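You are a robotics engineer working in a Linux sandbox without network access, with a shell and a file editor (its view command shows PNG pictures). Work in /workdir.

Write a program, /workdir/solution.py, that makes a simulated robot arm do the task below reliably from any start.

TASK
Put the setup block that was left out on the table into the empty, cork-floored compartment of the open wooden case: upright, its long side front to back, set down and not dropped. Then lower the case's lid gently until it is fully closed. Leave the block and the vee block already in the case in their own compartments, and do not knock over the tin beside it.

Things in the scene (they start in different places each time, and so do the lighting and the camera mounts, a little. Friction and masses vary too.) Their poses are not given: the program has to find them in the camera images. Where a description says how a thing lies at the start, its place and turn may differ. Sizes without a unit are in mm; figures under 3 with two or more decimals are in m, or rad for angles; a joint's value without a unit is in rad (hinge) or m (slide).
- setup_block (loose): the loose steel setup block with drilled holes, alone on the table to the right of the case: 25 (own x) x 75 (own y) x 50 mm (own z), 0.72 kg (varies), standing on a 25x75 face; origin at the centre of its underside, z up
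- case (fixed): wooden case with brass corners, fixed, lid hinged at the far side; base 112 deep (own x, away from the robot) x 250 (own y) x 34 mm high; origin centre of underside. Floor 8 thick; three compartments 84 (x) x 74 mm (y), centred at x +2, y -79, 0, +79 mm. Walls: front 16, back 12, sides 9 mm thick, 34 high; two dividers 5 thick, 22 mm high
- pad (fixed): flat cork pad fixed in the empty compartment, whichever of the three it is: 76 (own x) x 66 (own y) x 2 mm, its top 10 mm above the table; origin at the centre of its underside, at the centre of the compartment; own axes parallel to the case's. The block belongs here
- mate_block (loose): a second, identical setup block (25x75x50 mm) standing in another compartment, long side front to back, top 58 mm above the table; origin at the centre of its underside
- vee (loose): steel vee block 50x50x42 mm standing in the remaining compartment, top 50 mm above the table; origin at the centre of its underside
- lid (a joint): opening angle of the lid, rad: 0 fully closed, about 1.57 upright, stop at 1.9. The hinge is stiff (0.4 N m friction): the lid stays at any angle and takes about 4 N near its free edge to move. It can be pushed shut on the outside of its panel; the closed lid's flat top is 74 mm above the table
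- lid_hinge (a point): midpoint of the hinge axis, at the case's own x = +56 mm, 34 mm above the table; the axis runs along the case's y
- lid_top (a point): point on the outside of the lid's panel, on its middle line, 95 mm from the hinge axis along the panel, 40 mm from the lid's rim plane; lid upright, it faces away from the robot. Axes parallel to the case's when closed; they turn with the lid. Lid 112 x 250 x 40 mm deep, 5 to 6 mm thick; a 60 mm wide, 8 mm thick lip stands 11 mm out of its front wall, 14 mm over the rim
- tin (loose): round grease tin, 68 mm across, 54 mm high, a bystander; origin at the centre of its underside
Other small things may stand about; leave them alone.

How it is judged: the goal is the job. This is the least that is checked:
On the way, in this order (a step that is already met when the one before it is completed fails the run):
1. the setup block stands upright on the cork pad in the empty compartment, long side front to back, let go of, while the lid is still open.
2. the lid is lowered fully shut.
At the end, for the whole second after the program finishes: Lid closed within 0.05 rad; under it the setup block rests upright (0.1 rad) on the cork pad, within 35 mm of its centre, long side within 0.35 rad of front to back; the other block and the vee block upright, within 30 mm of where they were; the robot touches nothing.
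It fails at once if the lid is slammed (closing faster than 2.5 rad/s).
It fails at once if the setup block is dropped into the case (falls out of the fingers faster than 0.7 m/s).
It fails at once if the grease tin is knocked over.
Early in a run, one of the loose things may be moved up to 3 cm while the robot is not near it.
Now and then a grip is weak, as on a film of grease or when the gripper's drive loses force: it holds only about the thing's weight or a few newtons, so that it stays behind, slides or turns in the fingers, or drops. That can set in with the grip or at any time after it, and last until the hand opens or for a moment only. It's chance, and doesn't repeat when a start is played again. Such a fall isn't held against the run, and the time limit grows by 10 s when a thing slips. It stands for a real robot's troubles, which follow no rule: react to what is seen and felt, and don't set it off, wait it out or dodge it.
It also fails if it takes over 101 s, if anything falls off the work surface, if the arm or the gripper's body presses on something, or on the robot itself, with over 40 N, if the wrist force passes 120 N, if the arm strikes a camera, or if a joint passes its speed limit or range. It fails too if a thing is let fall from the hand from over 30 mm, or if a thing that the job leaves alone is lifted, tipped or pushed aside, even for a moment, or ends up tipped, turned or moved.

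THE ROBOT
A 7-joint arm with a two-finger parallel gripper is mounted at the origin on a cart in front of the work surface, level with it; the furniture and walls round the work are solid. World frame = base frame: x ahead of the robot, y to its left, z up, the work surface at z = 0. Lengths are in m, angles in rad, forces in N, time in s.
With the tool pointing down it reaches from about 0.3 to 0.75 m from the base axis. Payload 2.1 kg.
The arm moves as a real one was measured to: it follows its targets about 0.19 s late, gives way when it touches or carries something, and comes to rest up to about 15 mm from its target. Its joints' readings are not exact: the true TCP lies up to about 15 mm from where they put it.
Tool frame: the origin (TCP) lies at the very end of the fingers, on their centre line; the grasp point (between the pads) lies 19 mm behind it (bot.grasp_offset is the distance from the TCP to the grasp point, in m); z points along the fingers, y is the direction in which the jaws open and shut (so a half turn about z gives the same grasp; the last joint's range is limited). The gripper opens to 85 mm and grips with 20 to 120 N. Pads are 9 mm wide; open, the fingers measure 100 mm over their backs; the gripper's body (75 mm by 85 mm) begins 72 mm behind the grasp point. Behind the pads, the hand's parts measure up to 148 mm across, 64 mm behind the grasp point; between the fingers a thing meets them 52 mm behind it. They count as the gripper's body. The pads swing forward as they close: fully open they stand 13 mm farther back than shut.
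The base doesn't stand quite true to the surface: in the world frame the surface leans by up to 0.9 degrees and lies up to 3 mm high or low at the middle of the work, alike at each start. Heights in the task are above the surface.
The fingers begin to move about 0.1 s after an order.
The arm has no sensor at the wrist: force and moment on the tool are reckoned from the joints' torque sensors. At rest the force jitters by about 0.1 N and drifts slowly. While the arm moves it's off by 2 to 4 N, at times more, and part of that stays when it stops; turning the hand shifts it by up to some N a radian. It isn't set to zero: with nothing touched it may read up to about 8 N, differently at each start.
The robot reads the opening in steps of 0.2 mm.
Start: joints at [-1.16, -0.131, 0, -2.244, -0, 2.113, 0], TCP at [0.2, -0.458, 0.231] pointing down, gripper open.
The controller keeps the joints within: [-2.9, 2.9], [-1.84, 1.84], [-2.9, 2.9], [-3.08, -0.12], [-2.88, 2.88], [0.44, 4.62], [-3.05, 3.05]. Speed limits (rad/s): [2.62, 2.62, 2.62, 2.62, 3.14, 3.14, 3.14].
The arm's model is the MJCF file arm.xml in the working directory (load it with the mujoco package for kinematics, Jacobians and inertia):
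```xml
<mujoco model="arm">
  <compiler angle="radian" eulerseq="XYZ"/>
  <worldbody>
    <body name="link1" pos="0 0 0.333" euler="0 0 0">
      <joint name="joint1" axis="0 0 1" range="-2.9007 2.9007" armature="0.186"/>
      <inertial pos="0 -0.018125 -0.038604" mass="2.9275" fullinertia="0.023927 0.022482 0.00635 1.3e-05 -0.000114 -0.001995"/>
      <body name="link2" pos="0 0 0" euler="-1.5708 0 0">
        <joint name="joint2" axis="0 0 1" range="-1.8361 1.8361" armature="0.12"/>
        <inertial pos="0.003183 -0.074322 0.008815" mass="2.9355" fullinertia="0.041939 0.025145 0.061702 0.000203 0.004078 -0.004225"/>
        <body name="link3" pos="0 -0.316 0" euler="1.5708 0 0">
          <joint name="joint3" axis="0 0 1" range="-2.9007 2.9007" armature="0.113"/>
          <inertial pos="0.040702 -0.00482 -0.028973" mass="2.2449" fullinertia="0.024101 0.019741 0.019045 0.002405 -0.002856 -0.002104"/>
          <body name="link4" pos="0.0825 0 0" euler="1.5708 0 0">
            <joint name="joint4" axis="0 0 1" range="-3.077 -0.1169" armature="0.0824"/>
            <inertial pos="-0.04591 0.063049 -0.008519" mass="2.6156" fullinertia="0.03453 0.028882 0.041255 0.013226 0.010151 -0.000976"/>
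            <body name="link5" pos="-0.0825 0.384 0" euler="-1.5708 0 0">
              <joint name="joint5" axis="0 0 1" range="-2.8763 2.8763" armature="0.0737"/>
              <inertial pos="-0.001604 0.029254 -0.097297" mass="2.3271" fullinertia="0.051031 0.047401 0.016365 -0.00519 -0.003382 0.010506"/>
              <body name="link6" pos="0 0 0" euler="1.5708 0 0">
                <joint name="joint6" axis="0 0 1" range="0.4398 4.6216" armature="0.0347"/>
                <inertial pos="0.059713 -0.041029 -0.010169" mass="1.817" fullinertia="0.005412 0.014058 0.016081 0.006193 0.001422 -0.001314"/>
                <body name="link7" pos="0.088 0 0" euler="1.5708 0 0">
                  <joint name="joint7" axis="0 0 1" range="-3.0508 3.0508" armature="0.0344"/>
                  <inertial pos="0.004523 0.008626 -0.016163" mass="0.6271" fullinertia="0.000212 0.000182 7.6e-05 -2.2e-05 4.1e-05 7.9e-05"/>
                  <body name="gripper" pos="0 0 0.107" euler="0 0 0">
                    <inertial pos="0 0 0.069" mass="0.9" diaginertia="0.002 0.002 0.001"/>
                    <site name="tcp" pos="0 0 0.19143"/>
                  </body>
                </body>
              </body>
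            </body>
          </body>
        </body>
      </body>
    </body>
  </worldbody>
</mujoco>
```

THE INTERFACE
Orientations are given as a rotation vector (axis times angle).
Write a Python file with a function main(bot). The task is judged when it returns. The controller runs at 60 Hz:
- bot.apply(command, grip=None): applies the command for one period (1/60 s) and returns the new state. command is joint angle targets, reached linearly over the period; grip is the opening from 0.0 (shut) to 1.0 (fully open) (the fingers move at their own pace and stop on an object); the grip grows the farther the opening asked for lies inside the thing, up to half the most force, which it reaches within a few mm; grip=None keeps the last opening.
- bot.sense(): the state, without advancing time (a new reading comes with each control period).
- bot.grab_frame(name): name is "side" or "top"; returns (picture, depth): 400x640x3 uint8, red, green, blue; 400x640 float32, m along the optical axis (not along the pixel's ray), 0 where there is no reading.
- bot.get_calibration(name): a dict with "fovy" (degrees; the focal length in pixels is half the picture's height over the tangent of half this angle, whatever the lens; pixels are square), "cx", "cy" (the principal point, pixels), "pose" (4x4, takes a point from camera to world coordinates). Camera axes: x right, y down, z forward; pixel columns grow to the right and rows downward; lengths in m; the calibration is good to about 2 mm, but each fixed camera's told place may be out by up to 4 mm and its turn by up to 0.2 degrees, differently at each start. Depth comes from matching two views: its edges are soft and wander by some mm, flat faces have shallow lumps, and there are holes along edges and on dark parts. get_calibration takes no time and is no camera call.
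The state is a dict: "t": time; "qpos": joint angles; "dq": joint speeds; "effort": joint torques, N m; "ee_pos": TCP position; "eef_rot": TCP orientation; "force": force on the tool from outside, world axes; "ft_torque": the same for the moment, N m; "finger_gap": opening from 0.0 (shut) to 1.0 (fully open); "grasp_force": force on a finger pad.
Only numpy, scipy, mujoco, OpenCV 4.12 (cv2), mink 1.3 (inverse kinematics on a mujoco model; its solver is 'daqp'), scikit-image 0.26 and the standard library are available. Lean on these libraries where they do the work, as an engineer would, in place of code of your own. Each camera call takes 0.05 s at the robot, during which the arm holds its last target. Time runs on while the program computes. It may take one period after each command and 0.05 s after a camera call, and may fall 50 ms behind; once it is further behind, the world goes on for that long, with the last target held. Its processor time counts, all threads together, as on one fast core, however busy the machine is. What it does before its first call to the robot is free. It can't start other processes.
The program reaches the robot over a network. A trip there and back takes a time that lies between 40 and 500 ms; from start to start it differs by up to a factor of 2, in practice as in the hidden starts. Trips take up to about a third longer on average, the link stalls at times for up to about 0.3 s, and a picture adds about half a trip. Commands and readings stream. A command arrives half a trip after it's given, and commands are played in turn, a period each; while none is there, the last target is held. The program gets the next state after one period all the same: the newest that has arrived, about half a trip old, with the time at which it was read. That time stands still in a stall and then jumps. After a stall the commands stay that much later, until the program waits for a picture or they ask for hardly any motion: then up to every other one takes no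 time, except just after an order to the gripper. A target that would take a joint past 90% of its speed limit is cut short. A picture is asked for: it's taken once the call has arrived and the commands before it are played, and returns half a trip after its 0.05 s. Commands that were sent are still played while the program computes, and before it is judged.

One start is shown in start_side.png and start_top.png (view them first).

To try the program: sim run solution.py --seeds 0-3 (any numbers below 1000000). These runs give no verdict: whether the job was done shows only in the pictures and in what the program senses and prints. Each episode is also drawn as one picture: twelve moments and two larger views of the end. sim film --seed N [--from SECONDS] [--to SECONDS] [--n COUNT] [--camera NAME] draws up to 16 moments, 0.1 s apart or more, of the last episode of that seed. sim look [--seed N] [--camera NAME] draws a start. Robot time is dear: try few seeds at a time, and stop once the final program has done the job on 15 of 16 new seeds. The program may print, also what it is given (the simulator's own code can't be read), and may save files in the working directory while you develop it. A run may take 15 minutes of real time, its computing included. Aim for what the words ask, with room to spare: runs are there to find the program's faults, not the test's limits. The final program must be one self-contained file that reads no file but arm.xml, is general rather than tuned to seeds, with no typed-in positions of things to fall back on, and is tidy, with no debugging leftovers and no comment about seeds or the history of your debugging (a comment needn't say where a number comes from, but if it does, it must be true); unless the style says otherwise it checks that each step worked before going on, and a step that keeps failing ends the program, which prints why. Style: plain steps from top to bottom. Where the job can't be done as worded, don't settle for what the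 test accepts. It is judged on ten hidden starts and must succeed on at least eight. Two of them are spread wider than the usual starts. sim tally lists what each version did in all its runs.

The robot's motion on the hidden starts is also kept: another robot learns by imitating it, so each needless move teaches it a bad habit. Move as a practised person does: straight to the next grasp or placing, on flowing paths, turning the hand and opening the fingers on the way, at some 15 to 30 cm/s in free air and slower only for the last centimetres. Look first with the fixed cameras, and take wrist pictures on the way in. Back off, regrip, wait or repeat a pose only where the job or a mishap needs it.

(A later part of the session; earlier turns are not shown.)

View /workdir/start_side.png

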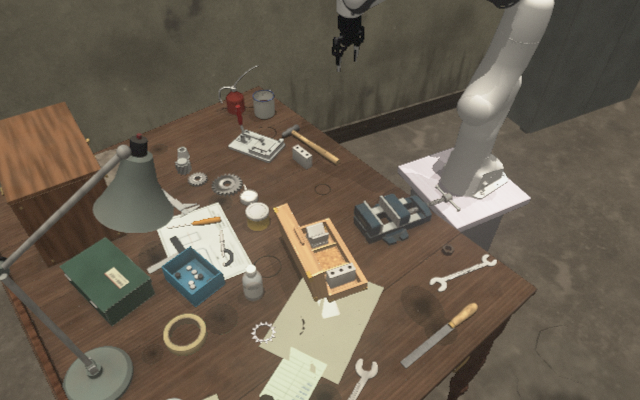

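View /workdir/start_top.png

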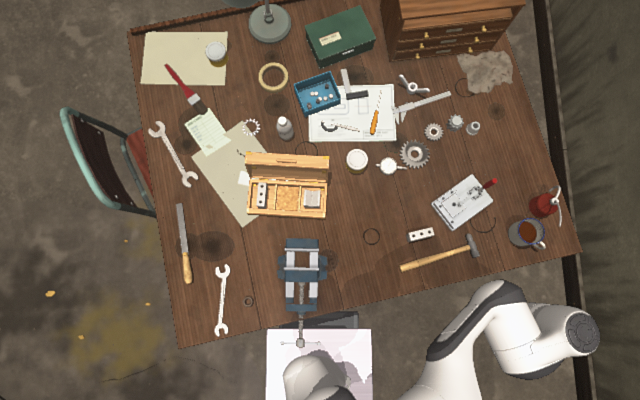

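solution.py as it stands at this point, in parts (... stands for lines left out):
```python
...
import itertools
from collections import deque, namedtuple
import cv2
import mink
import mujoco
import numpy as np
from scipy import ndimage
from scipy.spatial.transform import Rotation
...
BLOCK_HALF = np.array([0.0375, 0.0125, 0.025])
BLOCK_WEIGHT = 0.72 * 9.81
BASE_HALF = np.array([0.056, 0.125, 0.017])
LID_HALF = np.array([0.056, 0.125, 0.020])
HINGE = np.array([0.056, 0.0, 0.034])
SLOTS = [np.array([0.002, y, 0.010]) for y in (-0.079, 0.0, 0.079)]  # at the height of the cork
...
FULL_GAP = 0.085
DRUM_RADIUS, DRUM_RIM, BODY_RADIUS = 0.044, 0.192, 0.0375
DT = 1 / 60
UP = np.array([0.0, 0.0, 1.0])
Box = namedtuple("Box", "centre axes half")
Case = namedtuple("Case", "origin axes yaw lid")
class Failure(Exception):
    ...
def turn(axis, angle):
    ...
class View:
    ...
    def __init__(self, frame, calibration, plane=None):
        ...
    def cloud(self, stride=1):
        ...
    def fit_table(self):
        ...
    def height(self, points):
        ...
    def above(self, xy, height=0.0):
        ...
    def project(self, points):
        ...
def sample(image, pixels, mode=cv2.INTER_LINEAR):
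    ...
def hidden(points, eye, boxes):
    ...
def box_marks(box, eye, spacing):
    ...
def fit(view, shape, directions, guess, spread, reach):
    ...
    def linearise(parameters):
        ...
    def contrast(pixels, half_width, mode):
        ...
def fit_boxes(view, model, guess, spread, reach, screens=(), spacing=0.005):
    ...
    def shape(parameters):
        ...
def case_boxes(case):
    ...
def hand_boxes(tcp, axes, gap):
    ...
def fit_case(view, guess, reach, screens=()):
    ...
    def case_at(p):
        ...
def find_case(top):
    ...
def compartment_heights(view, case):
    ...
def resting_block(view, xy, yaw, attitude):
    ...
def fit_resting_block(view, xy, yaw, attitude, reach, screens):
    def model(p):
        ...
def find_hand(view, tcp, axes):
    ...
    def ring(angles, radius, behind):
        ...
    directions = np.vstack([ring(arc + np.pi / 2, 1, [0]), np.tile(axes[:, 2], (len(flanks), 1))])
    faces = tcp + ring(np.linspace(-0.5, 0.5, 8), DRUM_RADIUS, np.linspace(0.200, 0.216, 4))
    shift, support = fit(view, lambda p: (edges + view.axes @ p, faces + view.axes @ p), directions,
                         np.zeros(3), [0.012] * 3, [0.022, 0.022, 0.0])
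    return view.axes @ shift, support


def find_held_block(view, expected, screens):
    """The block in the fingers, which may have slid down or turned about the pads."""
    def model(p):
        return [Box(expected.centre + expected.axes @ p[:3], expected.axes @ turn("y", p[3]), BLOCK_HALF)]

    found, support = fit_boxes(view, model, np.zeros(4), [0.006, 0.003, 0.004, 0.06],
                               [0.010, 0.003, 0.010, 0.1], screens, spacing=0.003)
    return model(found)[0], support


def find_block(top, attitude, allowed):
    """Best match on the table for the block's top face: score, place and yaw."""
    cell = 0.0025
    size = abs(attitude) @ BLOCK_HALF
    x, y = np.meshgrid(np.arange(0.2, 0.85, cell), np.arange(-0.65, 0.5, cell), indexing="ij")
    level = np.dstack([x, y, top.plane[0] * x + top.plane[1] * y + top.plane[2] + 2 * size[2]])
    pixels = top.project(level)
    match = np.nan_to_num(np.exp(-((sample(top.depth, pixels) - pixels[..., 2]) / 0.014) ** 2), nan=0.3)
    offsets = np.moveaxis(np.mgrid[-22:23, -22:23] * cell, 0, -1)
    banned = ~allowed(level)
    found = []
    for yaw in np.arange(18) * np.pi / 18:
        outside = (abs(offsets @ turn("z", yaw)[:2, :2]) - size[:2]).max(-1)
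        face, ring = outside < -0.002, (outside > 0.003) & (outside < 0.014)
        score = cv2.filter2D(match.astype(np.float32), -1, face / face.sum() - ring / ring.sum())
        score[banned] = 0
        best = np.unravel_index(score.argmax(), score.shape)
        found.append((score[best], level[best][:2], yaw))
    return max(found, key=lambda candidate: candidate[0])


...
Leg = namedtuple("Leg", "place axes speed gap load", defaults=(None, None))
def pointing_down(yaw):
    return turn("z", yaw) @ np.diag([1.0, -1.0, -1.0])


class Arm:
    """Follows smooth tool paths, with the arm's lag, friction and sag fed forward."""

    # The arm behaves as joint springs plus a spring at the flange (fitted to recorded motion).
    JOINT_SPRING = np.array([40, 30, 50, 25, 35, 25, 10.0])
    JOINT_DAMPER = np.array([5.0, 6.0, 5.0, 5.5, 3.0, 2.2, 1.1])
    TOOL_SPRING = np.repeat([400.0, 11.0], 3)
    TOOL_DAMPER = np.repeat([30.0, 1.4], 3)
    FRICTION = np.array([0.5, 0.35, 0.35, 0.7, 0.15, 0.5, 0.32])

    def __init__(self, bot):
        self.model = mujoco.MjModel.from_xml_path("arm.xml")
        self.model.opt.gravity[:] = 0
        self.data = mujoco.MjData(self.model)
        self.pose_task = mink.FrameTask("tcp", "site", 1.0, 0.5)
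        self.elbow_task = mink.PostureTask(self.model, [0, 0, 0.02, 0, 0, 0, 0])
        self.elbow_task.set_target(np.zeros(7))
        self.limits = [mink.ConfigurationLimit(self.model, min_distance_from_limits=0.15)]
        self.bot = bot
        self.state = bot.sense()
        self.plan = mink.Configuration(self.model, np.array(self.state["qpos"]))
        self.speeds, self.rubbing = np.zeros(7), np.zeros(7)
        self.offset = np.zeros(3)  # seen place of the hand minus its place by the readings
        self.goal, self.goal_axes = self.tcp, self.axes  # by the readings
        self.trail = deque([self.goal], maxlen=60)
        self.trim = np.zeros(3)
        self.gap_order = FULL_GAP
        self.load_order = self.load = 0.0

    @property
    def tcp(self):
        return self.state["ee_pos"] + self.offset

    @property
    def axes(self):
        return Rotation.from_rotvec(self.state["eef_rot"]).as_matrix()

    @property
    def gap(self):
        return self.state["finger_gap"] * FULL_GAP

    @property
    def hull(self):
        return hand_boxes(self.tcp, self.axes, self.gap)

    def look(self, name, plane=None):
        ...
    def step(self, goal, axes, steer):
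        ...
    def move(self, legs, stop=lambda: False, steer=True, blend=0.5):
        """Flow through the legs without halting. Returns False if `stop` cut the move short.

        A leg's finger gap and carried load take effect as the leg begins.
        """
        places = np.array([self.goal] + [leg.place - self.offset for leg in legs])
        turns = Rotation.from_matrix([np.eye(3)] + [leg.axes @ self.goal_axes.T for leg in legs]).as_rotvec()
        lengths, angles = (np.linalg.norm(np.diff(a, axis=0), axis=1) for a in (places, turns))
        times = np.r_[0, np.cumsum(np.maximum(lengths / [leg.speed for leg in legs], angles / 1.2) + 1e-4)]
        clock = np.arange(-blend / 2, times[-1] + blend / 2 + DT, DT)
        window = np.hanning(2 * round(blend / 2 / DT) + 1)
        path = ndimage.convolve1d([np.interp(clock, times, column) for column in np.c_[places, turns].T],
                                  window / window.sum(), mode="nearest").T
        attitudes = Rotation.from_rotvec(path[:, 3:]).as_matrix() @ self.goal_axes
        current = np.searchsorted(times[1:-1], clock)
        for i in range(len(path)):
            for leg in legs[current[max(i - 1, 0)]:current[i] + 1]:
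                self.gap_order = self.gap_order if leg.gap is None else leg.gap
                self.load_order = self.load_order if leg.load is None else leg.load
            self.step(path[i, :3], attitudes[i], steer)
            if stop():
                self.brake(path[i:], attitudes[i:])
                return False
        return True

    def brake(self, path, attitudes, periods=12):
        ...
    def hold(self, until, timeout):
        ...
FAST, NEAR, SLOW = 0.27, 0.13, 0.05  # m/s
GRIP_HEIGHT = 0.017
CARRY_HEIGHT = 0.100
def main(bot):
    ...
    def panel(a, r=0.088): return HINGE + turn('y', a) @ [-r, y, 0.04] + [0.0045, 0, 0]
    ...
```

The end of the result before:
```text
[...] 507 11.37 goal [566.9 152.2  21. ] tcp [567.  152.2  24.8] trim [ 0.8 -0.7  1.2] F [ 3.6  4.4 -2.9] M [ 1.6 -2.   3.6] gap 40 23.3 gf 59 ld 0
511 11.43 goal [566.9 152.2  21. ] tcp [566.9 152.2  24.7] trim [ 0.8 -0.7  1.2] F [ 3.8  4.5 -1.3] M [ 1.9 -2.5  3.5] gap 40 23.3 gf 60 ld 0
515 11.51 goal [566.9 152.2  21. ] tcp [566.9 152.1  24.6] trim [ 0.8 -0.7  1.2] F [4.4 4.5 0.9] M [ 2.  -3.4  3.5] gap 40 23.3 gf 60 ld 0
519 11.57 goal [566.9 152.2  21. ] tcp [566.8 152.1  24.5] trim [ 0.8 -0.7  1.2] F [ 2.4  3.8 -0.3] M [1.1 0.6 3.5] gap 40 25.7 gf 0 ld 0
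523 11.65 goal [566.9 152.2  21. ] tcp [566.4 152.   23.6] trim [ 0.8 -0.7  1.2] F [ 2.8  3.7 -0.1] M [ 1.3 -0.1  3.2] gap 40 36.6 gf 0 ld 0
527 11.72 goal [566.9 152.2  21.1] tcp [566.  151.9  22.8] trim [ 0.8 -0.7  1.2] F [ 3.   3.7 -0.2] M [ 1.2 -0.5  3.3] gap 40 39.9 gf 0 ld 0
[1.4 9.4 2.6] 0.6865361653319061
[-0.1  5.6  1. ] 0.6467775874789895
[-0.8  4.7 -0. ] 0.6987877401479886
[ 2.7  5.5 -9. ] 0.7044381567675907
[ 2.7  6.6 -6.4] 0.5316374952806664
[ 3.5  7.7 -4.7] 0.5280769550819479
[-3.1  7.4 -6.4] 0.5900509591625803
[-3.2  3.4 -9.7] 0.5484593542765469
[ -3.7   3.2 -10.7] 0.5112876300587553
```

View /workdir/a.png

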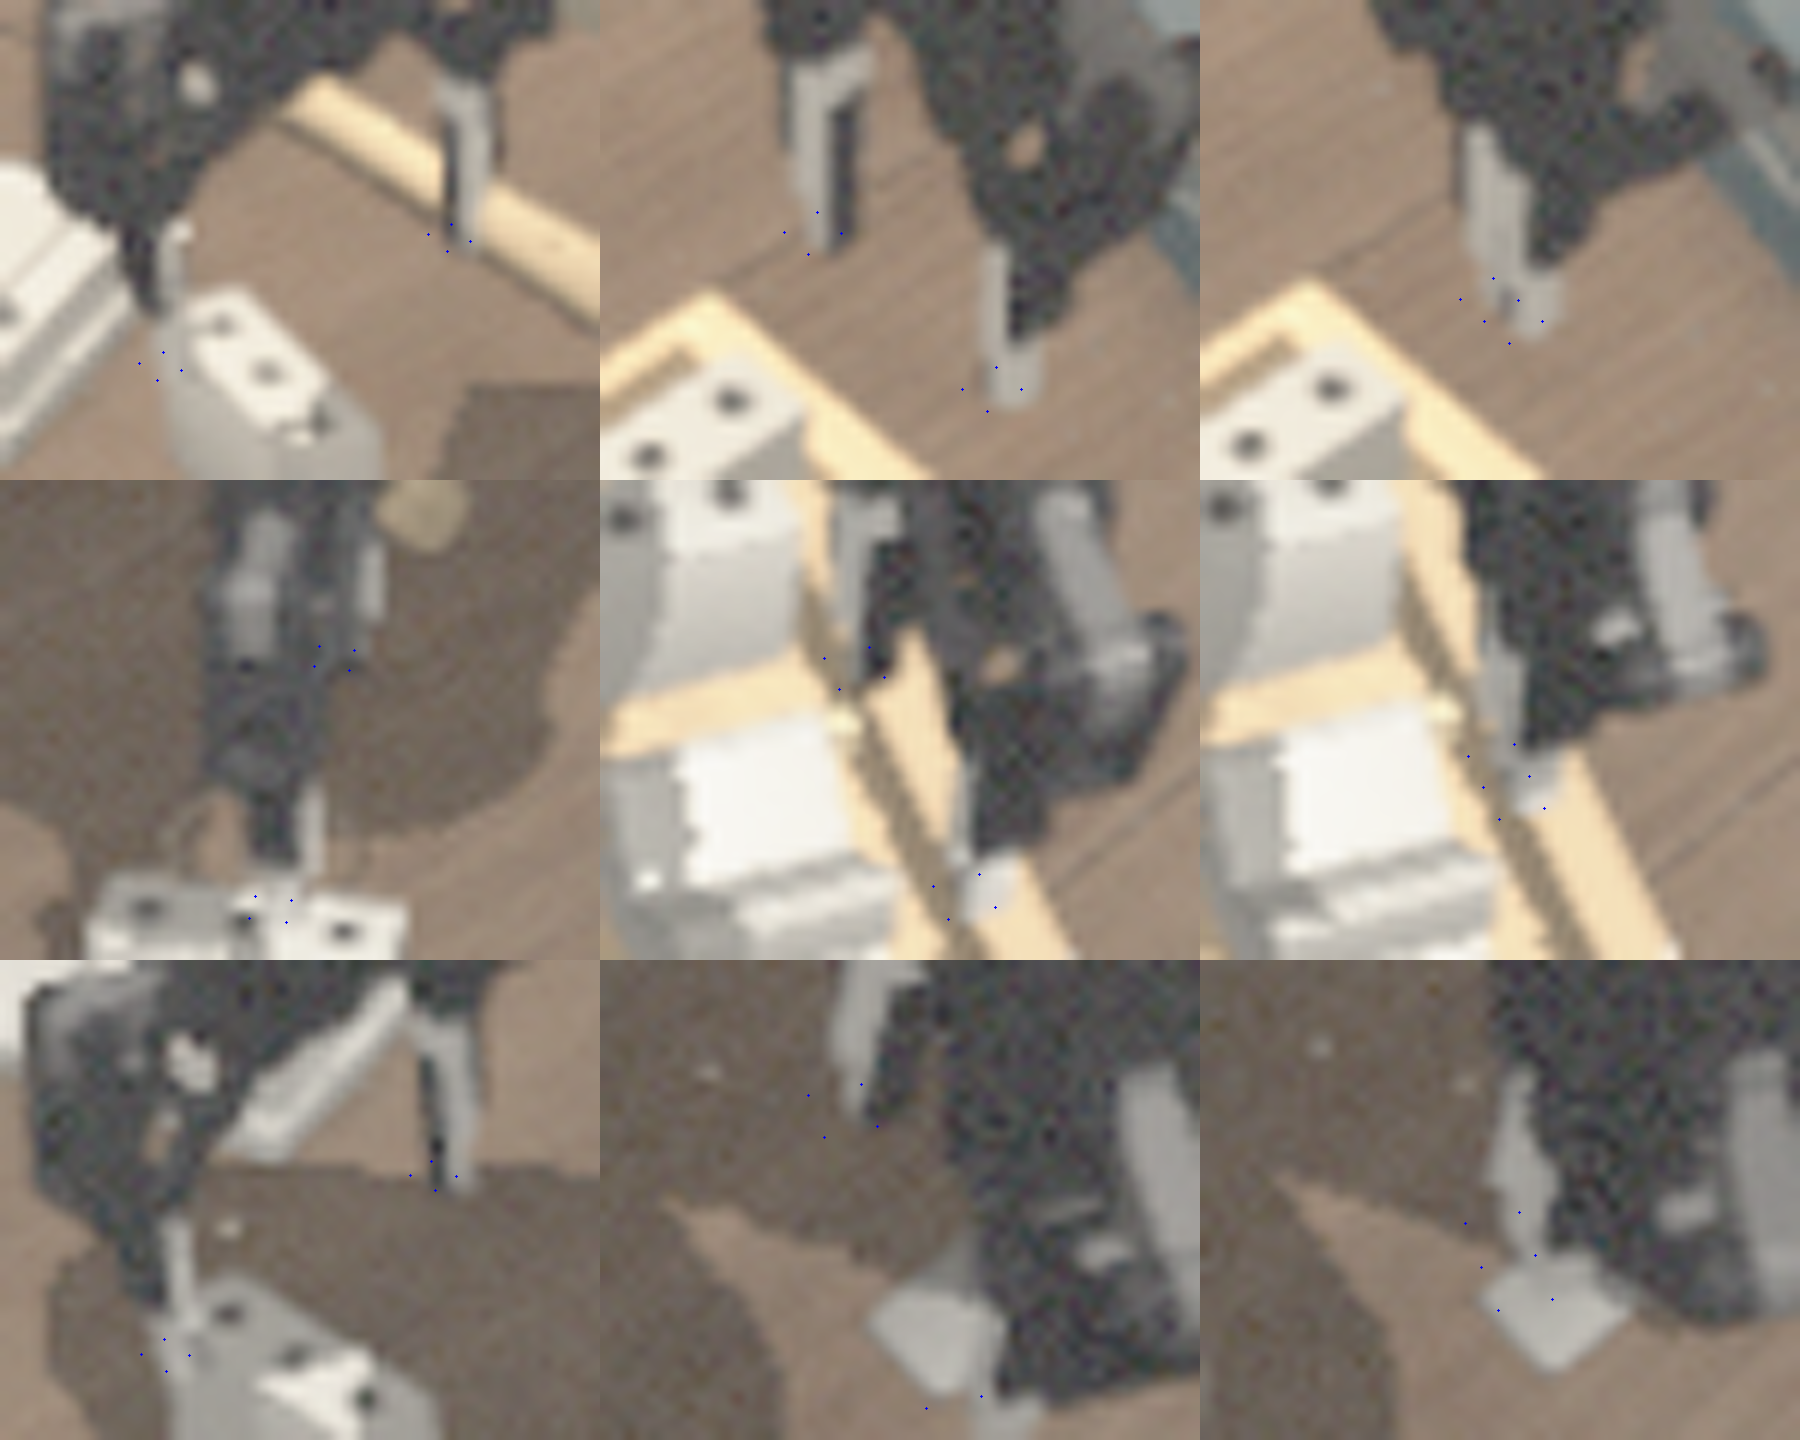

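```bash
cd /workdir; python - <<'E'
s=open('p_arm.py').read()
s=s.replace('''        places = np.array([self.goal] +''','''        if not steer:
            self.goal, self.trim = self.goal + self.trim, np.zeros(3)
        places = np.array([self.goal] +''')
s=s.replace('''    @property
    def hull(self):''','''    @property
    def aim(self):
        return self.goal + self.offset

    @property
    def hull(self):''')
open('p_arm.py','w').write(s)
s=open('p_head.py').read()
s=s.replace('''def turn(''','''class Mishap(Exception):
    """The block is not where it should be. `near` is where it probably still stands, if known."""

    def __init__(self, what, near=None):
        super().__init__(what)
        self.near = near


def heading(axes):
    return np.arctan2(axes[1, 0], axes[0, 0])


def turn(''')
open('p_head.py','w').write(s)
s=open('p_vis.py').read()
a=s.index('def find_held_block');b=s.index('def find_block')
s=s[:a]+'''def find_held_block(view, expected, screens):
    """The block in the fingers, which may have slid down or turned about the pads."""
    def model(p):
        return [Box(expected.centre + expected.axes @ p[:3], expected.axes @ turn("y", p[3]), BLOCK_HALF)]

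    def attempt(sunk, pitch, reach):
        found, support = fit_boxes(view, model, [0, 0, -sunk, pitch], [0.006, 0.003, 0.005, 0.08],
                                   reach, screens, spacing=0.003)
        return model(found)[0], support

    unmoved = attempt(0, 0, [0.008, 0.003, 0.008, 0.06])
    slipped = max((attempt(sunk, pitch, [0.012, 0, 0.010, 0.12])
                   for sunk in (0.004, 0.022) for pitch in np.arange(-3, 4) * 0.24),
                  key=lambda result: result[1])
    print('unmoved', unmoved[1], 'slipped', slipped[1], slipped[0].centre - expected.centre, slipped[0].axes[2, 0])  #DBG
    return slipped if slipped[1] > 1.25 * unmoved[1] else unmoved


'''+s[b:]
open('p_vis.py','w').write(s)
E
cat > p_task.py <<'E'
# ---------------------------------------------------------------- the steps of the job

FAST, NEAR, SLOW = 0.27, 0.13, 0.05  # m/s
GRIP_HEIGHT, HOVER_HEIGHT, CARRY_HEIGHT = 0.016, 0.088, 0.105  # of the fingertips
FIRM_GRIP = 35.0  # N
CONVINCING = 0.25  # support of a fit that is believed
UPRIGHT = np.eye(3)


class Scene:
    """What the first two pictures show."""

    def __init__(self, arm):
        self.lookout = Leg(arm.tcp, arm.axes, FAST)
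        self.top, self.side = arm.look("top"), arm.look("side")
        self.case_from_top = find_case(self.top)
        origin, _, yaw, lid = self.case_from_top
        self.case, support = fit_case(self.side, [*origin[:2], yaw, lid], [0.018, 0.018, 0, 0])
        if support < CONVINCING:
            raise Failure("the two cameras do not agree on the case")
        self.top_to_side = self.case.origin - origin
        heights = compartment_heights(self.top, self.case_from_top)
        if min(heights) > 0.03:
            raise Failure("no compartment is empty")
        self.slot = SLOTS[np.argmin(heights)]
        self.square = pointing_down(self.case.yaw)
        print('case', self.case.origin, self.case.yaw, self.case.lid, support, self.slot)  #DBG

    def world(self, *local):
        return self.case.origin + self.case.axes @ np.hstack(local)

    def local(self, place):
        return (place - self.case.origin) @ self.case.axes

    def route(self, start, start_axes, last):
        """The legs up to `last`: straight, or bent just enough to pass in front of the open lid."""
        a, b = self.local(start), self.local(last.place)
        gate_x, gate_y = -0.015, -0.185
        inner, outer = sorted((a, b), key=lambda p: -p[1])
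        crossing = np.interp(gate_y, [outer[1], inner[1]], [outer[0], inner[0]])
        if inner[1] < gate_y or crossing < gate_x or abs(a[1] - b[1]) < 0.03:
            return [last]
        gate = self.world(gate_x, gate_y, max(inner[2], CARRY_HEIGHT))
        shares = [np.linalg.norm(gate - last.place), np.linalg.norm(gate - start)]
        axes = Rotation.from_matrix([start_axes, last.axes]).mean(shares).as_matrix()
        return [last._replace(place=gate, axes=axes), last]


def locate_loose_block(scene, top):
    """The block on the table, out of the case."""
    def off_the_case(points):
        local = scene.local(points + scene.top_to_side)
        return (local[..., 1] < -0.13) | (local[..., 0] < -0.06)

    score, xy, yaw = find_block(top, UPRIGHT, off_the_case)
    block, support = fit_resting_block(top, xy, yaw, UPRIGHT, [0.003, 0.003, 0.1], [])
    print('block', block.centre, yaw, score, support)  #DBG
    if score < 0.45:
        raise Failure("no upright block on the table")
    return block._replace(centre=block.centre + scene.top_to_side)


def grasp_axes(block, preferred_yaw):
    """Of the two ways to hold the block across its thickness, the one nearer the preferred yaw."""
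    return pointing_down(preferred_yaw + (heading(block.axes) - preferred_yaw + np.pi / 2) % np.pi - np.pi / 2)


def pick_up(arm, scene, block):
    """Hover over the block, look again, and grip it. Returns the block as it then stands."""
    axes = grasp_axes(block, (heading(arm.goal_axes) + scene.case.yaw) / 2)
    hover = Leg(scene.side.above(block.centre, HOVER_HEIGHT), axes, FAST, gap=0.05, load=0.0)
    arm.move(scene.route(arm.aim, arm.goal_axes, hover))

    view = arm.look("side", scene.side.plane)
    offset, support = find_hand(view, arm.state["ee_pos"], arm.axes)
    if support > CONVINCING:
        arm.offset = offset
    print('hand', offset, support, end=' '); b0 = block  #DBG
    block, support = fit_resting_block(view, block.centre[:2], heading(block.axes), UPRIGHT,
                                       [0.04, 0.04, 0.25], arm.hull + case_boxes(scene.case))
    print('moved', block.centre - b0.centre, heading(block.axes) - heading(b0.axes), support)  #DBG
    if support < CONVINCING:
        raise Mishap("the block is not under the hand")

    axes = grasp_axes(block, heading(axes))
    arm.move([Leg(view.above(block.centre, 0.066), axes, NEAR),
              Leg(view.above(block.centre, GRIP_HEIGHT), axes, NEAR)], blend=0.4)
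    arm.gap_order = 0.0
    arm.hold(lambda: arm.state["grasp_force"] > FIRM_GRIP, 1.5)
    print('grip', arm.gap, arm.state["grasp_force"], arm.state['ee_pos'] - arm.goal)  #DBG
    if arm.state["grasp_force"] < FIRM_GRIP or abs(arm.gap - 2 * BLOCK_HALF[1]) > 0.006:
        let_go(arm, 0.05)
        raise Mishap("no firm grip on the block", block)
    return block


def let_go(arm, gap):
    held = arm.gap
    arm.gap_order, arm.load_order = gap, 0.0
    if not arm.hold(lambda: arm.gap > min(held + 0.005, gap - 0.002), 2.0):
        raise Failure("the fingers do not open")


def hand_empty(arm):
    return arm.gap < 0.018


def carry(arm, scene, block):
    """Bring the block over its compartment. Returns where it is seen to hang."""
    in_hand = (block.centre - arm.tcp) @ arm.axes * [1, 0, 1]
    hover = Leg(scene.world(scene.slot[:2], CARRY_HEIGHT), scene.square, FAST)
    onward = scene.route(arm.aim, arm.goal_axes, hover)
    way = (onward[0].place - arm.aim)[:2]
    clear = arm.aim[:2] + 0.025 * way / np.linalg.norm(way)
    lift = [Leg(scene.side.above(arm.aim, 0.065), arm.goal_axes, 0.2, load=BLOCK_WEIGHT),
            Leg(scene.side.above(clear, CARRY_HEIGHT), arm.goal_axes, FAST)]
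    lost_at = []

    def lost():
        if hand_empty(arm):
            lost_at.append(arm.tcp)
        return bool(lost_at)

    if not arm.move(lift + onward, stop=lost):
        stayed = np.linalg.norm((lost_at[0] - block.centre)[:2]) < 0.03
        raise Mishap("the block slipped out of the fingers", block if stayed else None)
    return look_at_held_block(arm, scene, in_hand)


def look_at_held_block(arm, scene, in_hand):
    view = arm.look("side", scene.side.plane)
    if hand_empty(arm):
        raise Mishap("the block slipped out of the fingers")
    expected = Box(arm.tcp + arm.axes @ in_hand, arm.axes @ np.diag([1.0, -1.0, -1.0]), BLOCK_HALF)
    offset, support = find_hand(view, arm.state["ee_pos"], arm.axes)
    if support > CONVINCING:
        arm.offset = offset
    print('hand', offset, support)  #DBG
    held, support = find_held_block(view, expected, arm.hull + case_boxes(scene.case))
    print('held-exp', held.centre - expected.centre, 'in hand', (held.centre - arm.tcp) @ arm.axes, support, 'pitch', held.axes[2, 0])  #DBG
    # Range is the camera's weak direction: unless the block has slid, the joints' height counts too.
    sunk, ray = (held.centre - expected.centre)[2], held.centre - view.eye
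    if abs(sunk) < 0.006:
        held = held._replace(centre=held.centre - 0.5 * sunk * ray / ray[2])
    return held


def set_down(arm, scene, held):
    """Lower the block onto the cork, feeling for the rim, and let go."""
    pitch = np.arcsin(held.axes[2, 0] - arm.axes[2, 0])
    axes = turn("z", scene.case.yaw) @ turn("y", pitch if abs(pitch) > 0.06 else 0) @ pointing_down(0)
    sole = (held.centre - held.axes[:, 2] * BLOCK_HALF[2] - arm.tcp) @ arm.axes

    def sole_height():
        return scene.local(arm.tcp + arm.axes @ sole)[2]

    def leg(x, height, speed):
        return Leg(scene.world(x, scene.slot[1], height) - axes @ sole, axes, speed)

    x = scene.slot[0]
    for _ in range(4):
        free_force = arm.state["force"][2]
        arm.move([leg(x, 0.062, 0.1), leg(x, 0.042, 0.08), leg(x, 0.007, SLOW)], blend=0.4,
                 stop=lambda: hand_empty(arm))
        inside = arm.hold(lambda: sole_height() < 0.022 or hand_empty(arm), 1.0)
        if hand_empty(arm):
            raise Mishap("the block slipped out of the fingers")
        if inside:
            break
        print('RIM', sole_height(), arm.state['force'], arm.state['ft_torque'])  #DBG
        raise Failure('rim')
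    arm.load_order = 0.0
    arm.hold(lambda: arm.state["force"][2] > free_force + 4, 0.8)
    print('set', scene.local(arm.tcp + arm.axes @ sole) - scene.slot, arm.state['force'][2] - free_force)  #DBG
    let_go(arm, 0.04)


def close_lid(arm, scene):
    """Reach over the lid, draw it down with the shut fingertips and press it home."""
    here = scene.local(arm.aim)
    y = np.clip(here[1], -0.05, 0.05)

    def panel(angle, radius=0.088):
        return HINGE + turn("y", angle) @ [-radius, y, 2 * LID_HALF[2]] + [0.0045, 0, 0]

    def leg(local, speed, gap=None):
        return Leg(scene.world(local), scene.square, speed, gap)

    behind = panel(scene.case.lid, 2 * LID_HALF[0])[0] + 0.022
    legs = [leg([*here[:2], 0.075], 0.2), leg([*here[:2], 0.15], FAST, gap=0.0), leg([0.04, y, 0.185], FAST),
            leg([behind, y, 0.18], FAST), leg([behind, y, panel(scene.case.lid)[2] + 0.002], 0.16)]
    legs += [leg(panel(angle), 0.1) for angle in np.linspace(scene.case.lid - 0.05, 0, 16)]
    legs += [leg(panel(0) - 0.016 * UP, SLOW)]
    arm.move(legs, steer=False)
    arm.hold(lambda: False, .3); print('lid', scene.local(arm.tcp), arm.state['force'])  #DBG
    arm.move([leg(panel(0) + 0.08 * UP, 0.2)], steer=False)
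    view = arm.look("side", scene.side.plane)
    case, support = fit_case(view, [*scene.case.origin[:2], scene.case.yaw, 0], [0, 0, 0, 0.3], arm.hull)
    print('end', case.lid, support)  #DBG


def main(bot):
    arm = Arm(bot)
    scene = Scene(arm)
    block = locate_loose_block(scene, scene.top)
    for _ in range(4):
        try:
            block = pick_up(arm, scene, block)
            held = carry(arm, scene, block)
            set_down(arm, scene, held)
            break
        except Mishap as mishap:
            print(mishap, arm.state['t'])
            here = arm.aim
            rise = Leg(scene.side.above(here, max(HOVER_HEIGHT, scene.side.height(here))), arm.goal_axes, 0.2, load=0.0)
            if mishap.near is None:
                arm.move([rise] + scene.route(rise.place, rise.axes, scene.lookout), steer=False)
                block = locate_loose_block(scene, arm.look("top", scene.top.plane))
            else:
                block = mishap.near
    close_lid(arm, scene)
E
cat > mk.sh <<'E'
cat p_head.py p_vis.py p_arm.py p_task.py > full.py; grep -v '#DBG' full.py > solution.py; cat full.py p_dev.py > dev.py
E
sh mk.sh; sim run dev.py --seeds 3-10 | grep -v drawn
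```

```text
seed 3: stopped at 10.91 s: the program stopped with an error, or used up its computing time (10.91 s, 0.56 s of it while the program computed)
  peaks (forces smoothed over 0.04 s; joint_speed as a share of its limit): {'wrist_N': 10.2, 'joint_speed': 0.22}
  printed:
    Traceback (most recent call last):
      File "/workdir/dev.py", line 723, in main
        try: _main(Rec())
             ~~~~~^^^^^^^
      File "/workdir/dev.py", line 695, in main
        set_down(arm, scene, held)
        ~~~~~~~~^^^^^^^^^^^^^^^^^^
      File "/workdir/dev.py", line 656, in set_down
        raise Failure('rim')
    program.Failure: rim
    case [0.547  0.1561 0.004 ] 0.03771997440846339 1.6935100553520015 0.6510728487650261 [ 0.002 -0.079  0.01 ]
    block [ 0.511  -0.1189  0.0247] 2.792526803190927 0.7204364 0.6982809735505433
    hand [-0.0015  0.0063  0.0035] 0.7796651708700879 moved [ 0.0198 -0.0067  0.0002] 0.009471468231636138 0.45508140579228307
    grip 0.0234536299765808 48.02320182323456 [-0.0006 -0.0001  0.0007]
    hand [-0.0012  0.0053  0.0019] 0.7469152309754697
    unmoved 0.16666414619952896 slipped 0.2608767076210982 [-0.011  -0.0003  0.    ] -0.0803407660151254
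    held-exp [-0.011  -0.0003  0.    ] in hand [-0.0108 -0.0011 -0.01  ] 0.2608767076210982 pitch -0.0803407660151254
    RIM 0.030675287153867525 [-7.377   0.1778  9.9386] [-0.0283  1.1889  0.0326]
    log/83903.pkl
seed 4: ran (21.34 s, 0.83 s of it while the program computed)
  peaks (forces smoothed over 0.04 s; joint_speed as a share of its limit): {'wrist_N': 14.26, 'joint_speed': 0.44}
  printed:
    case [ 0.5686  0.1756 -0.0094] -0.2113616965352774 1.686219184106919 0.6211941748868488 [0.002 0.    0.01 ]
    block [ 0.648  -0.1238  0.0154] 0.5235987755982988 0.7593621 0.7206867058725364
    hand [-0.0014 -0.0004 -0.0076] 0.6057778342368993 moved [ 0.0022 -0.0009 -0.0004] 0.017202149447542503 0.5514673756451203
    grip 0.0236248243559719 53.02567069997167 [-0.0003 -0.0014  0.0003]
    hand [-0.0035 -0.0038 -0.0096] 0.5832505546232799
    unmoved 0.3387307439944188 slipped 0.4345961731696227 [-0.0016 -0.0002 -0.0037] 0.007241722789458128
    held-exp [-0.0016 -0.0002 -0.0037] in hand [ 0.0008 -0.0032 -0.007 ] 0.4345961731696227 pitch 0.007241722789458128
    set [-0.0004 -0.0011 -0.0022] 4.532770386110253
    lid [-0.0175 -0.0043  0.0772] [ 1.0608 -2.824  13.7844]
    end -0.004884634403089169 0.5629162940609193
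    log/312628.pkl
seed 5: ran (21.07 s, 0.68 s of it while the program computed)
  peaks (forces smoothed over 0.04 s; joint_speed as a share of its limit): {'wrist_N': 13.15, 'joint_speed': 0.44}
  printed:
    case [ 0.529   0.2366 -0.0008] -0.1080489832848372 1.7480767110870592 0.6753850989978848 [0.002 0.079 0.01 ]
    block [ 0.4639 -0.202   0.0237] 1.7453292519943295 0.82643265 0.6966073853160781
    hand [-0.0013  0.0037 -0.0013] 0.7615878536069414 moved [ 0.0006 -0.0008 -0.0006] -0.029303527659869877 0.5017582657472918
    grip 0.023111241217798596 60.50566642203876 [0.0006 0.0006 0.0015]
    hand [-0.0021 -0.0004 -0.0021] 0.5117526741168361
    unmoved 0.3393005980281321 slipped 0.5697833945579184 [-0.0038 -0.0021  0.0026] -0.055096191061114276
    held-exp [-0.0038 -0.0021  0.0026] in hand [-0.0027 -0.0016 -0.0108] 0.5697833945579184 pitch -0.055096191061114276
    set [0.0003 0.0003 0.0016] 4.220453855230174
    lid [-0.0185  0.0506  0.0764] [-1.9707 -5.6869 11.895 ]
    end -0.0002418914534247185 0.5248092338469748
    log/48854.pkl
seed 6: ran (18.24 s, 0.82 s of it while the program computed)
  peaks (forces smoothed over 0.04 s; joint_speed as a share of its limit): {'wrist_N': 13.99, 'joint_speed': 0.41}
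  printed:
    case [ 0.5194  0.223  -0.007 ] -0.06610010732760428 1.6922023463013658 0.6157411224887764 [0.002 0.079 0.01 ]
    block [ 0.4617 -0.1435  0.03  ] 0.6981317007977318 0.80574065 0.8277893950848917
    hand [-0.005   0.0024 -0.0057] 0.49079898448461257 moved [-0.0023 -0.0024  0.0002] 0.02103314317452265 0.6261693712847745
    grip 0.023111241217798596 60.82777289452679 [ 0.0007 -0.0002  0.0018]
    hand [-0.0035  0.0032 -0.0074] 0.5649196045925754
    unmoved 0.48649623977999173 slipped 0.4990738281900114 [-0.0089 -0.0002  0.0007] -0.20390352193664213
    held-exp [-0.0035 -0.0003 -0.0029] in hand [-0.0052  0.0015 -0.0061] 0.48649623977999173 pitch -0.016351164636142047
    set [ 0.0001 -0.0004  0.0008] 10.483897810047907
    lid [-0.0185  0.0505  0.0773] [-5.2224 -1.4013 15.8919]
    end 0.005455323711574889 0.508905733130546
    log/15114.pkl
seed 7: ran (24.02 s, 1.17 s of it while the program computed)
  peaks (forces smoothed over 0.04 s; joint_speed as a share of its limit): {'wrist_N': 14.7, 'joint_speed': 0.48}
  printed:
    case [ 0.5975  0.1037 -0.0098] -0.1409006652867948 1.6853267095918103 0.6371548760664709 [ 0.002 -0.079  0.01 ]
    block [ 0.5266 -0.2109  0.0229] 0.6981317007977318 0.73622984 0.5151674744401481
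    hand [-0.0045 -0.0016 -0.0056] 0.6026423089304721 moved [-0.0014 -0.0031  0.0009] 0.014884916054080377 0.21383578294903247
    the block is not under the hand 3.9
    block [ 0.5126 -0.2187  0.0229] 0.6981317007977318 0.7303089 0.5742984388709779
    hand [-0.0036  0.0007 -0.0042] 0.5484517195835404 moved [-0.0014 -0.0025  0.0009] -0.003576326868953039 0.43199547382219616
    grip 0.0234536299765808 59.64796193962684 [ 0.0011 -0.      0.0005]
    hand [-0.0052 -0.0018 -0.0083] 0.6664426318816598
    unmoved 0.3974272296257243 slipped 0.4142576870049598 [-0.0018 -0.002  -0.    ] -0.038628525894898784
    held-exp [-0.0014 -0.0011  0.001 ] in hand [-0.0008 -0.0014 -0.0136] 0.3974272296257243 pitch -0.036646646758926336
    set [-0.0006 -0.001   0.0018] 14.1111382517294
    lid [-0.0155 -0.0502  0.0788] [-1.2254 -0.6185 15.5087]
    end 0.0033872911702611413 0.4639210819057184
    log/54188.pkl
seed 8: stopped at 13.04 s: the program stopped with an error, or used up its computing time (13.04 s, 1.08 s of it while the program computed)
  peaks (forces smoothed over 0.04 s; joint_speed as a share of its limit): {'wrist_N': 8.53, 'joint_speed': 0.73}
  printed:
    Traceback (most recent call last):
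      File "/workdir/dev.py", line 723, in main
        try: _main(Rec())
             ~~~~~^^^^^^^
      File "/workdir/dev.py", line 695, in main
        set_down(arm, scene, held)
        ~~~~~~~~^^^^^^^^^^^^^^^^^^
      File "/workdir/dev.py", line 656, in set_down
        raise Failure('rim')
    program.Failure: rim
    case [ 0.5894  0.1672 -0.0008] 0.14101017063527482 1.6362374676055143 0.5744965557905959 [0.002 0.079 0.01 ]
    block [ 0.4532 -0.2741  0.0232] 1.3962634015954636 0.8525944 0.7110053833541116
    hand [-0.0058 -0.0062 -0.0019] 0.7469515216081236 moved [0.0185 0.0021 0.0018] -0.015654231692326714 0.7118570266621465
    grip 0.022940046838407495 61.46426657853908 [ 0.0006 -0.0013  0.0012]
    hand [-0.0034 -0.003  -0.0005] 0.4494606092114901
    unmoved 0.2990955339250397 slipped 0.47430765683453424 [ 0.0058  0.0002 -0.0025] -0.42207550729804977
    held-exp [ 0.0058  0.0002 -0.0025] in hand [ 0.002   0.0035 -0.0039] 0.47430765683453424 pitch -0.42207550729804977
    RIM 0.023964970188041446 [ 1.6829 -2.2098  4.1955] [-0.2705  1.1962 -0.1728]
    log/28614.pkl
seed 9: stopped at 12.48 s: the program stopped with an error, or used up its computing time (12.48 s, 0.79 s of it while the program computed)
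  peaks (forces smoothed over 0.04 s; joint_speed as a share of its limit): {'wrist_N': 9.48, 'joint_speed': 0.3}
  printed:
    Traceback (most recent call last):
      File "/workdir/dev.py", line 723, in main
        try: _main(Rec())
             ~~~~~^^^^^^^
      File "/workdir/dev.py", line 695, in main
        set_down(arm, scene, held)
        ~~~~~~~~^^^^^^^^^^^^^^^^^^
      File "/workdir/dev.py", line 656, in set_down
        raise Failure('rim')
    program.Failure: rim
    case [ 0.5814  0.1462 -0.005 ] 0.14336581615154803 1.7508604873188829 0.6493632455393701 [0.002 0.    0.01 ]
    block [ 0.4413 -0.2431  0.0235] 1.5707963267948966 0.790704 0.7501126306030972
    hand [ 0.0016  0.0043 -0.0074] 0.7400650315218179 moved [ 0.0205  0.0077 -0.    ] -0.020979625078499486 0.5214145594411921
    grip 0.0234536299765808 47.66731775649532 [ 0.0002 -0.0006  0.0009]
    hand [-0.0011  0.0043 -0.007 ] 0.5322610033786694
    unmoved 0.31159405260602074 slipped 0.5187729523387594 [-0.0058  0.0005 -0.0015] -0.13018939278818595
    held-exp [-0.0058  0.0005 -0.0015] in hand [-0.0036 -0.0009 -0.0061] 0.5187729523387594 pitch -0.13018939278818595
    RIM 0.027633709264207034 [-6.9612  1.0039  3.2453] [-0.1757  0.7158  0.0576]
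    log/53139.pkl
seed 10: ran (18.47 s, 0.68 s of it while the program computed)
  peaks (forces smoothed over 0.04 s; joint_speed as a share of its limit): {'wrist_N': 14.73, 'joint_speed': 0.44}
  printed:
    case [ 0.5656  0.0406 -0.0028] -0.17546218271616007 1.6483888471890709 0.6292711326130214 [0.002 0.079 0.01 ]
    block [ 0.4981 -0.2477  0.0289] 0.6981317007977318 0.77950025 0.6777722196991601
    hand [-0.0015  0.009  -0.0029] 0.6128899258716418 moved [ 0.001  -0.0023  0.0016] 0.00913981265210606 0.516508181410489
    grip 0.0234536299765808 47.03303117804353 [ 0.0011 -0.001   0.0024]
    hand [-0.002   0.0072 -0.0024] 0.548319061904279
    unmoved 0.3066841352616255 slipped 0.35482931816965035 [-0.0003  0.     -0.004 ] -0.02881107232216608
    held-exp [-0.0019 -0.0003  0.0004] in hand [-0.0019 -0.0013 -0.0065] 0.3066841352616255 pitch -0.0540626353526576
    set [-0.0008 -0.      0.0019] 8.22762276331506
    lid [-0.017   0.0502  0.0779] [ 0.1817  0.1483 15.6566]
    end -0.020821381321200694 0.38451859885124556
    log/124577.pkl
8 run
```

```bash
cd /workdir; cat > t7.py <<'E'
import sys,pickle,glob,time,io,contextlib
exec(open('full.py').read())
np.set_printoptions(precision=1,suppress=True,linewidth=200)
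def crop(v,c,half,z,marks=()):
    c=np.round(c[:2]).astype(int);x0,y0=c[0]-half[0],c[1]-half[1]
    I=np.pad(((v.rgb/255)**.7*255).astype('u1'),((200,200),(200,200),(0,0)))
    im=cv2.resize(I[200+y0:200+y0+2*half[1],200+x0:200+x0+2*half[0],::-1],None,fx=z,fy=z,interpolation=cv2.INTER_CUBIC)
    for b,col in marks:
        for p in v.project(b.centre+box_marks(b,v.eye,.004)[0]@b.axes.T): cv2.circle(im,tuple(np.round((p[:2]-[x0,y0]+.5)*z-.5).astype(int)),1,col,-1)
    return im
class Fake:
    def __init__(s,d): s.d=d;s.i=0;s.state=d['pics'][0][2];s.offset=np.zeros(3)
    tcp=Arm.tcp;axes=Arm.axes;gap=Arm.gap;hull=Arm.hull
    def look(s,n,plane=None):
        p=s.d['pics'][s.i];s.i+=1;s.state=p[2];return View(p[1],s.d['cal'][p[0]],plane)
def replay(name):
    d=pickle.load(open(f'log/{name}.pkl','rb'));a=Fake(d)
    with contextlib.redirect_stdout(io.StringIO()): sc=Scene(a);b0=locate_loose_block(sc,sc.top)
    k=next(i for i,p in enumerate(d['pics']) if p[2]['grasp_force']>20)
    a.i=k-1;v1=a.look('side',sc.side.plane);a.offset=find_hand(v1,a.state['ee_pos'],a.axes)[0]
    b,s=fit_resting_block(v1,a.tcp[:2],heading(b0.axes),UPRIGHT,[.04,.04,.25],a.hull+case_boxes(sc.case))
    a.state=next(l[4] for l in d['log'] if l[4]['grasp_force']>35);ih=(b.centre-a.tcp)@a.axes*[1,0,1]
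    v=a.look('side',sc.side.plane);exp=Box(a.tcp+a.axes@ih,a.axes@np.diag([1.,-1,-1]),BLOCK_HALF);a.offset=find_hand(v,a.state['ee_pos'],a.axes)[0]
    return d,a,sc,v,exp,v1,b,b0
NAMES=[83903,28614,53139,312628,48854,15114,54188,124577,141416,30412,21354]
if __name__=='__main__':
    ims=[]
    for n in NAMES:
        d,a,sc,v,exp,v1,b,b0=replay(n);h,s=find_held_block(v,exp,a.hull+case_boxes(sc.case))[:2]
        print(n,(h.centre-exp.centre)*1e3,round(h.axes[2,0],3),s)
        ims.append(crop(v,v.project(exp.centre),(30,28),8,[(h,(255,0,0))]))
    d=pickle.load(open('log/54188.pkl','rb'));v=View(d['pics'][2][1],d['cal']['side']);ims.append(crop(v,v.project(d['pics'][2][2]['ee_pos'])+[0,10,0],(30,28),8))
    cv2.imwrite('a.png',np.vstack([np.hstack(ims[i:i+4]) for i in (0,4,8)]))
E
python t7.py
```

View /workdir/a.png

```text
unmoved 0.19187612311921726 slipped 0.21426814418579124 [ 0. -0. -0.] 0.5363759547942941
83903 [-4.8  0.7  0.1] 0.015 0.19187612311921726
unmoved 0.304891953716253 slipped 0.48328107856155794 [ 0.  0. -0.] -0.42253208341907633
28614 [ 5.6  0.2 -2.4] -0.423 0.48328107856155794
unmoved 0.30640012931043653 slipped 0.5017267706206691 [-0.  0. -0.] -0.14884857027070278
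53139 [-6.4  0.4 -1.2] -0.149 0.5017267706206691
unmoved 0.33515028957389803 slipped 0.4370729273328878 [-0. -0. -0.] 0.00406216550078487
312628 [-1.8 -0.3 -3.7] 0.004 0.4370729273328878
unmoved 0.36808734220694267 slipped 0.586335858691906 [-0. -0.  0.] -0.052459217334801245
48854 [-3.6 -2.2  2.5] -0.052 0.586335858691906
unmoved 0.48704981125540864 slipped 0.494166989652241 [-0. -0.  0.] -0.20225841868373096
15114 [-3.5 -0.2 -2.9] -0.023 0.48704981125540864
unmoved 0.39644880484642986 slipped 0.4177960192857346 [-0. -0. -0.] -0.03883117972012241
54188 [-1.5 -1.1  1. ] -0.034 0.39644880484642986
unmoved 0.2629128573047311 slipped 0.36538645757707866 [-0.  0. -0.] -0.03179544491344273
124577 [-0.4  0.1 -3.9] -0.032 0.36538645757707866
unmoved 0.46706200344735693 slipped 0.46331881084387533 [-0. -0.  0.] -0.001472372254004648
141416 [-1.4 -2.3  2.9] -0.004 0.46706200344735693
unmoved 0.3220534437961705 slipped 0.334589741049034 [-0. -0.  0.] -0.14223323752331607
30412 [-2.2 -1.8  0.1] 0.013 0.3220534437961705
unmoved 0.6938372054233348 slipped 0.6558780436006253 [ 0.  0. -0.] 0.01324487298237536
21354 [ 2.2  1.5 -2.6] 0.009 0.6938372054233348
```

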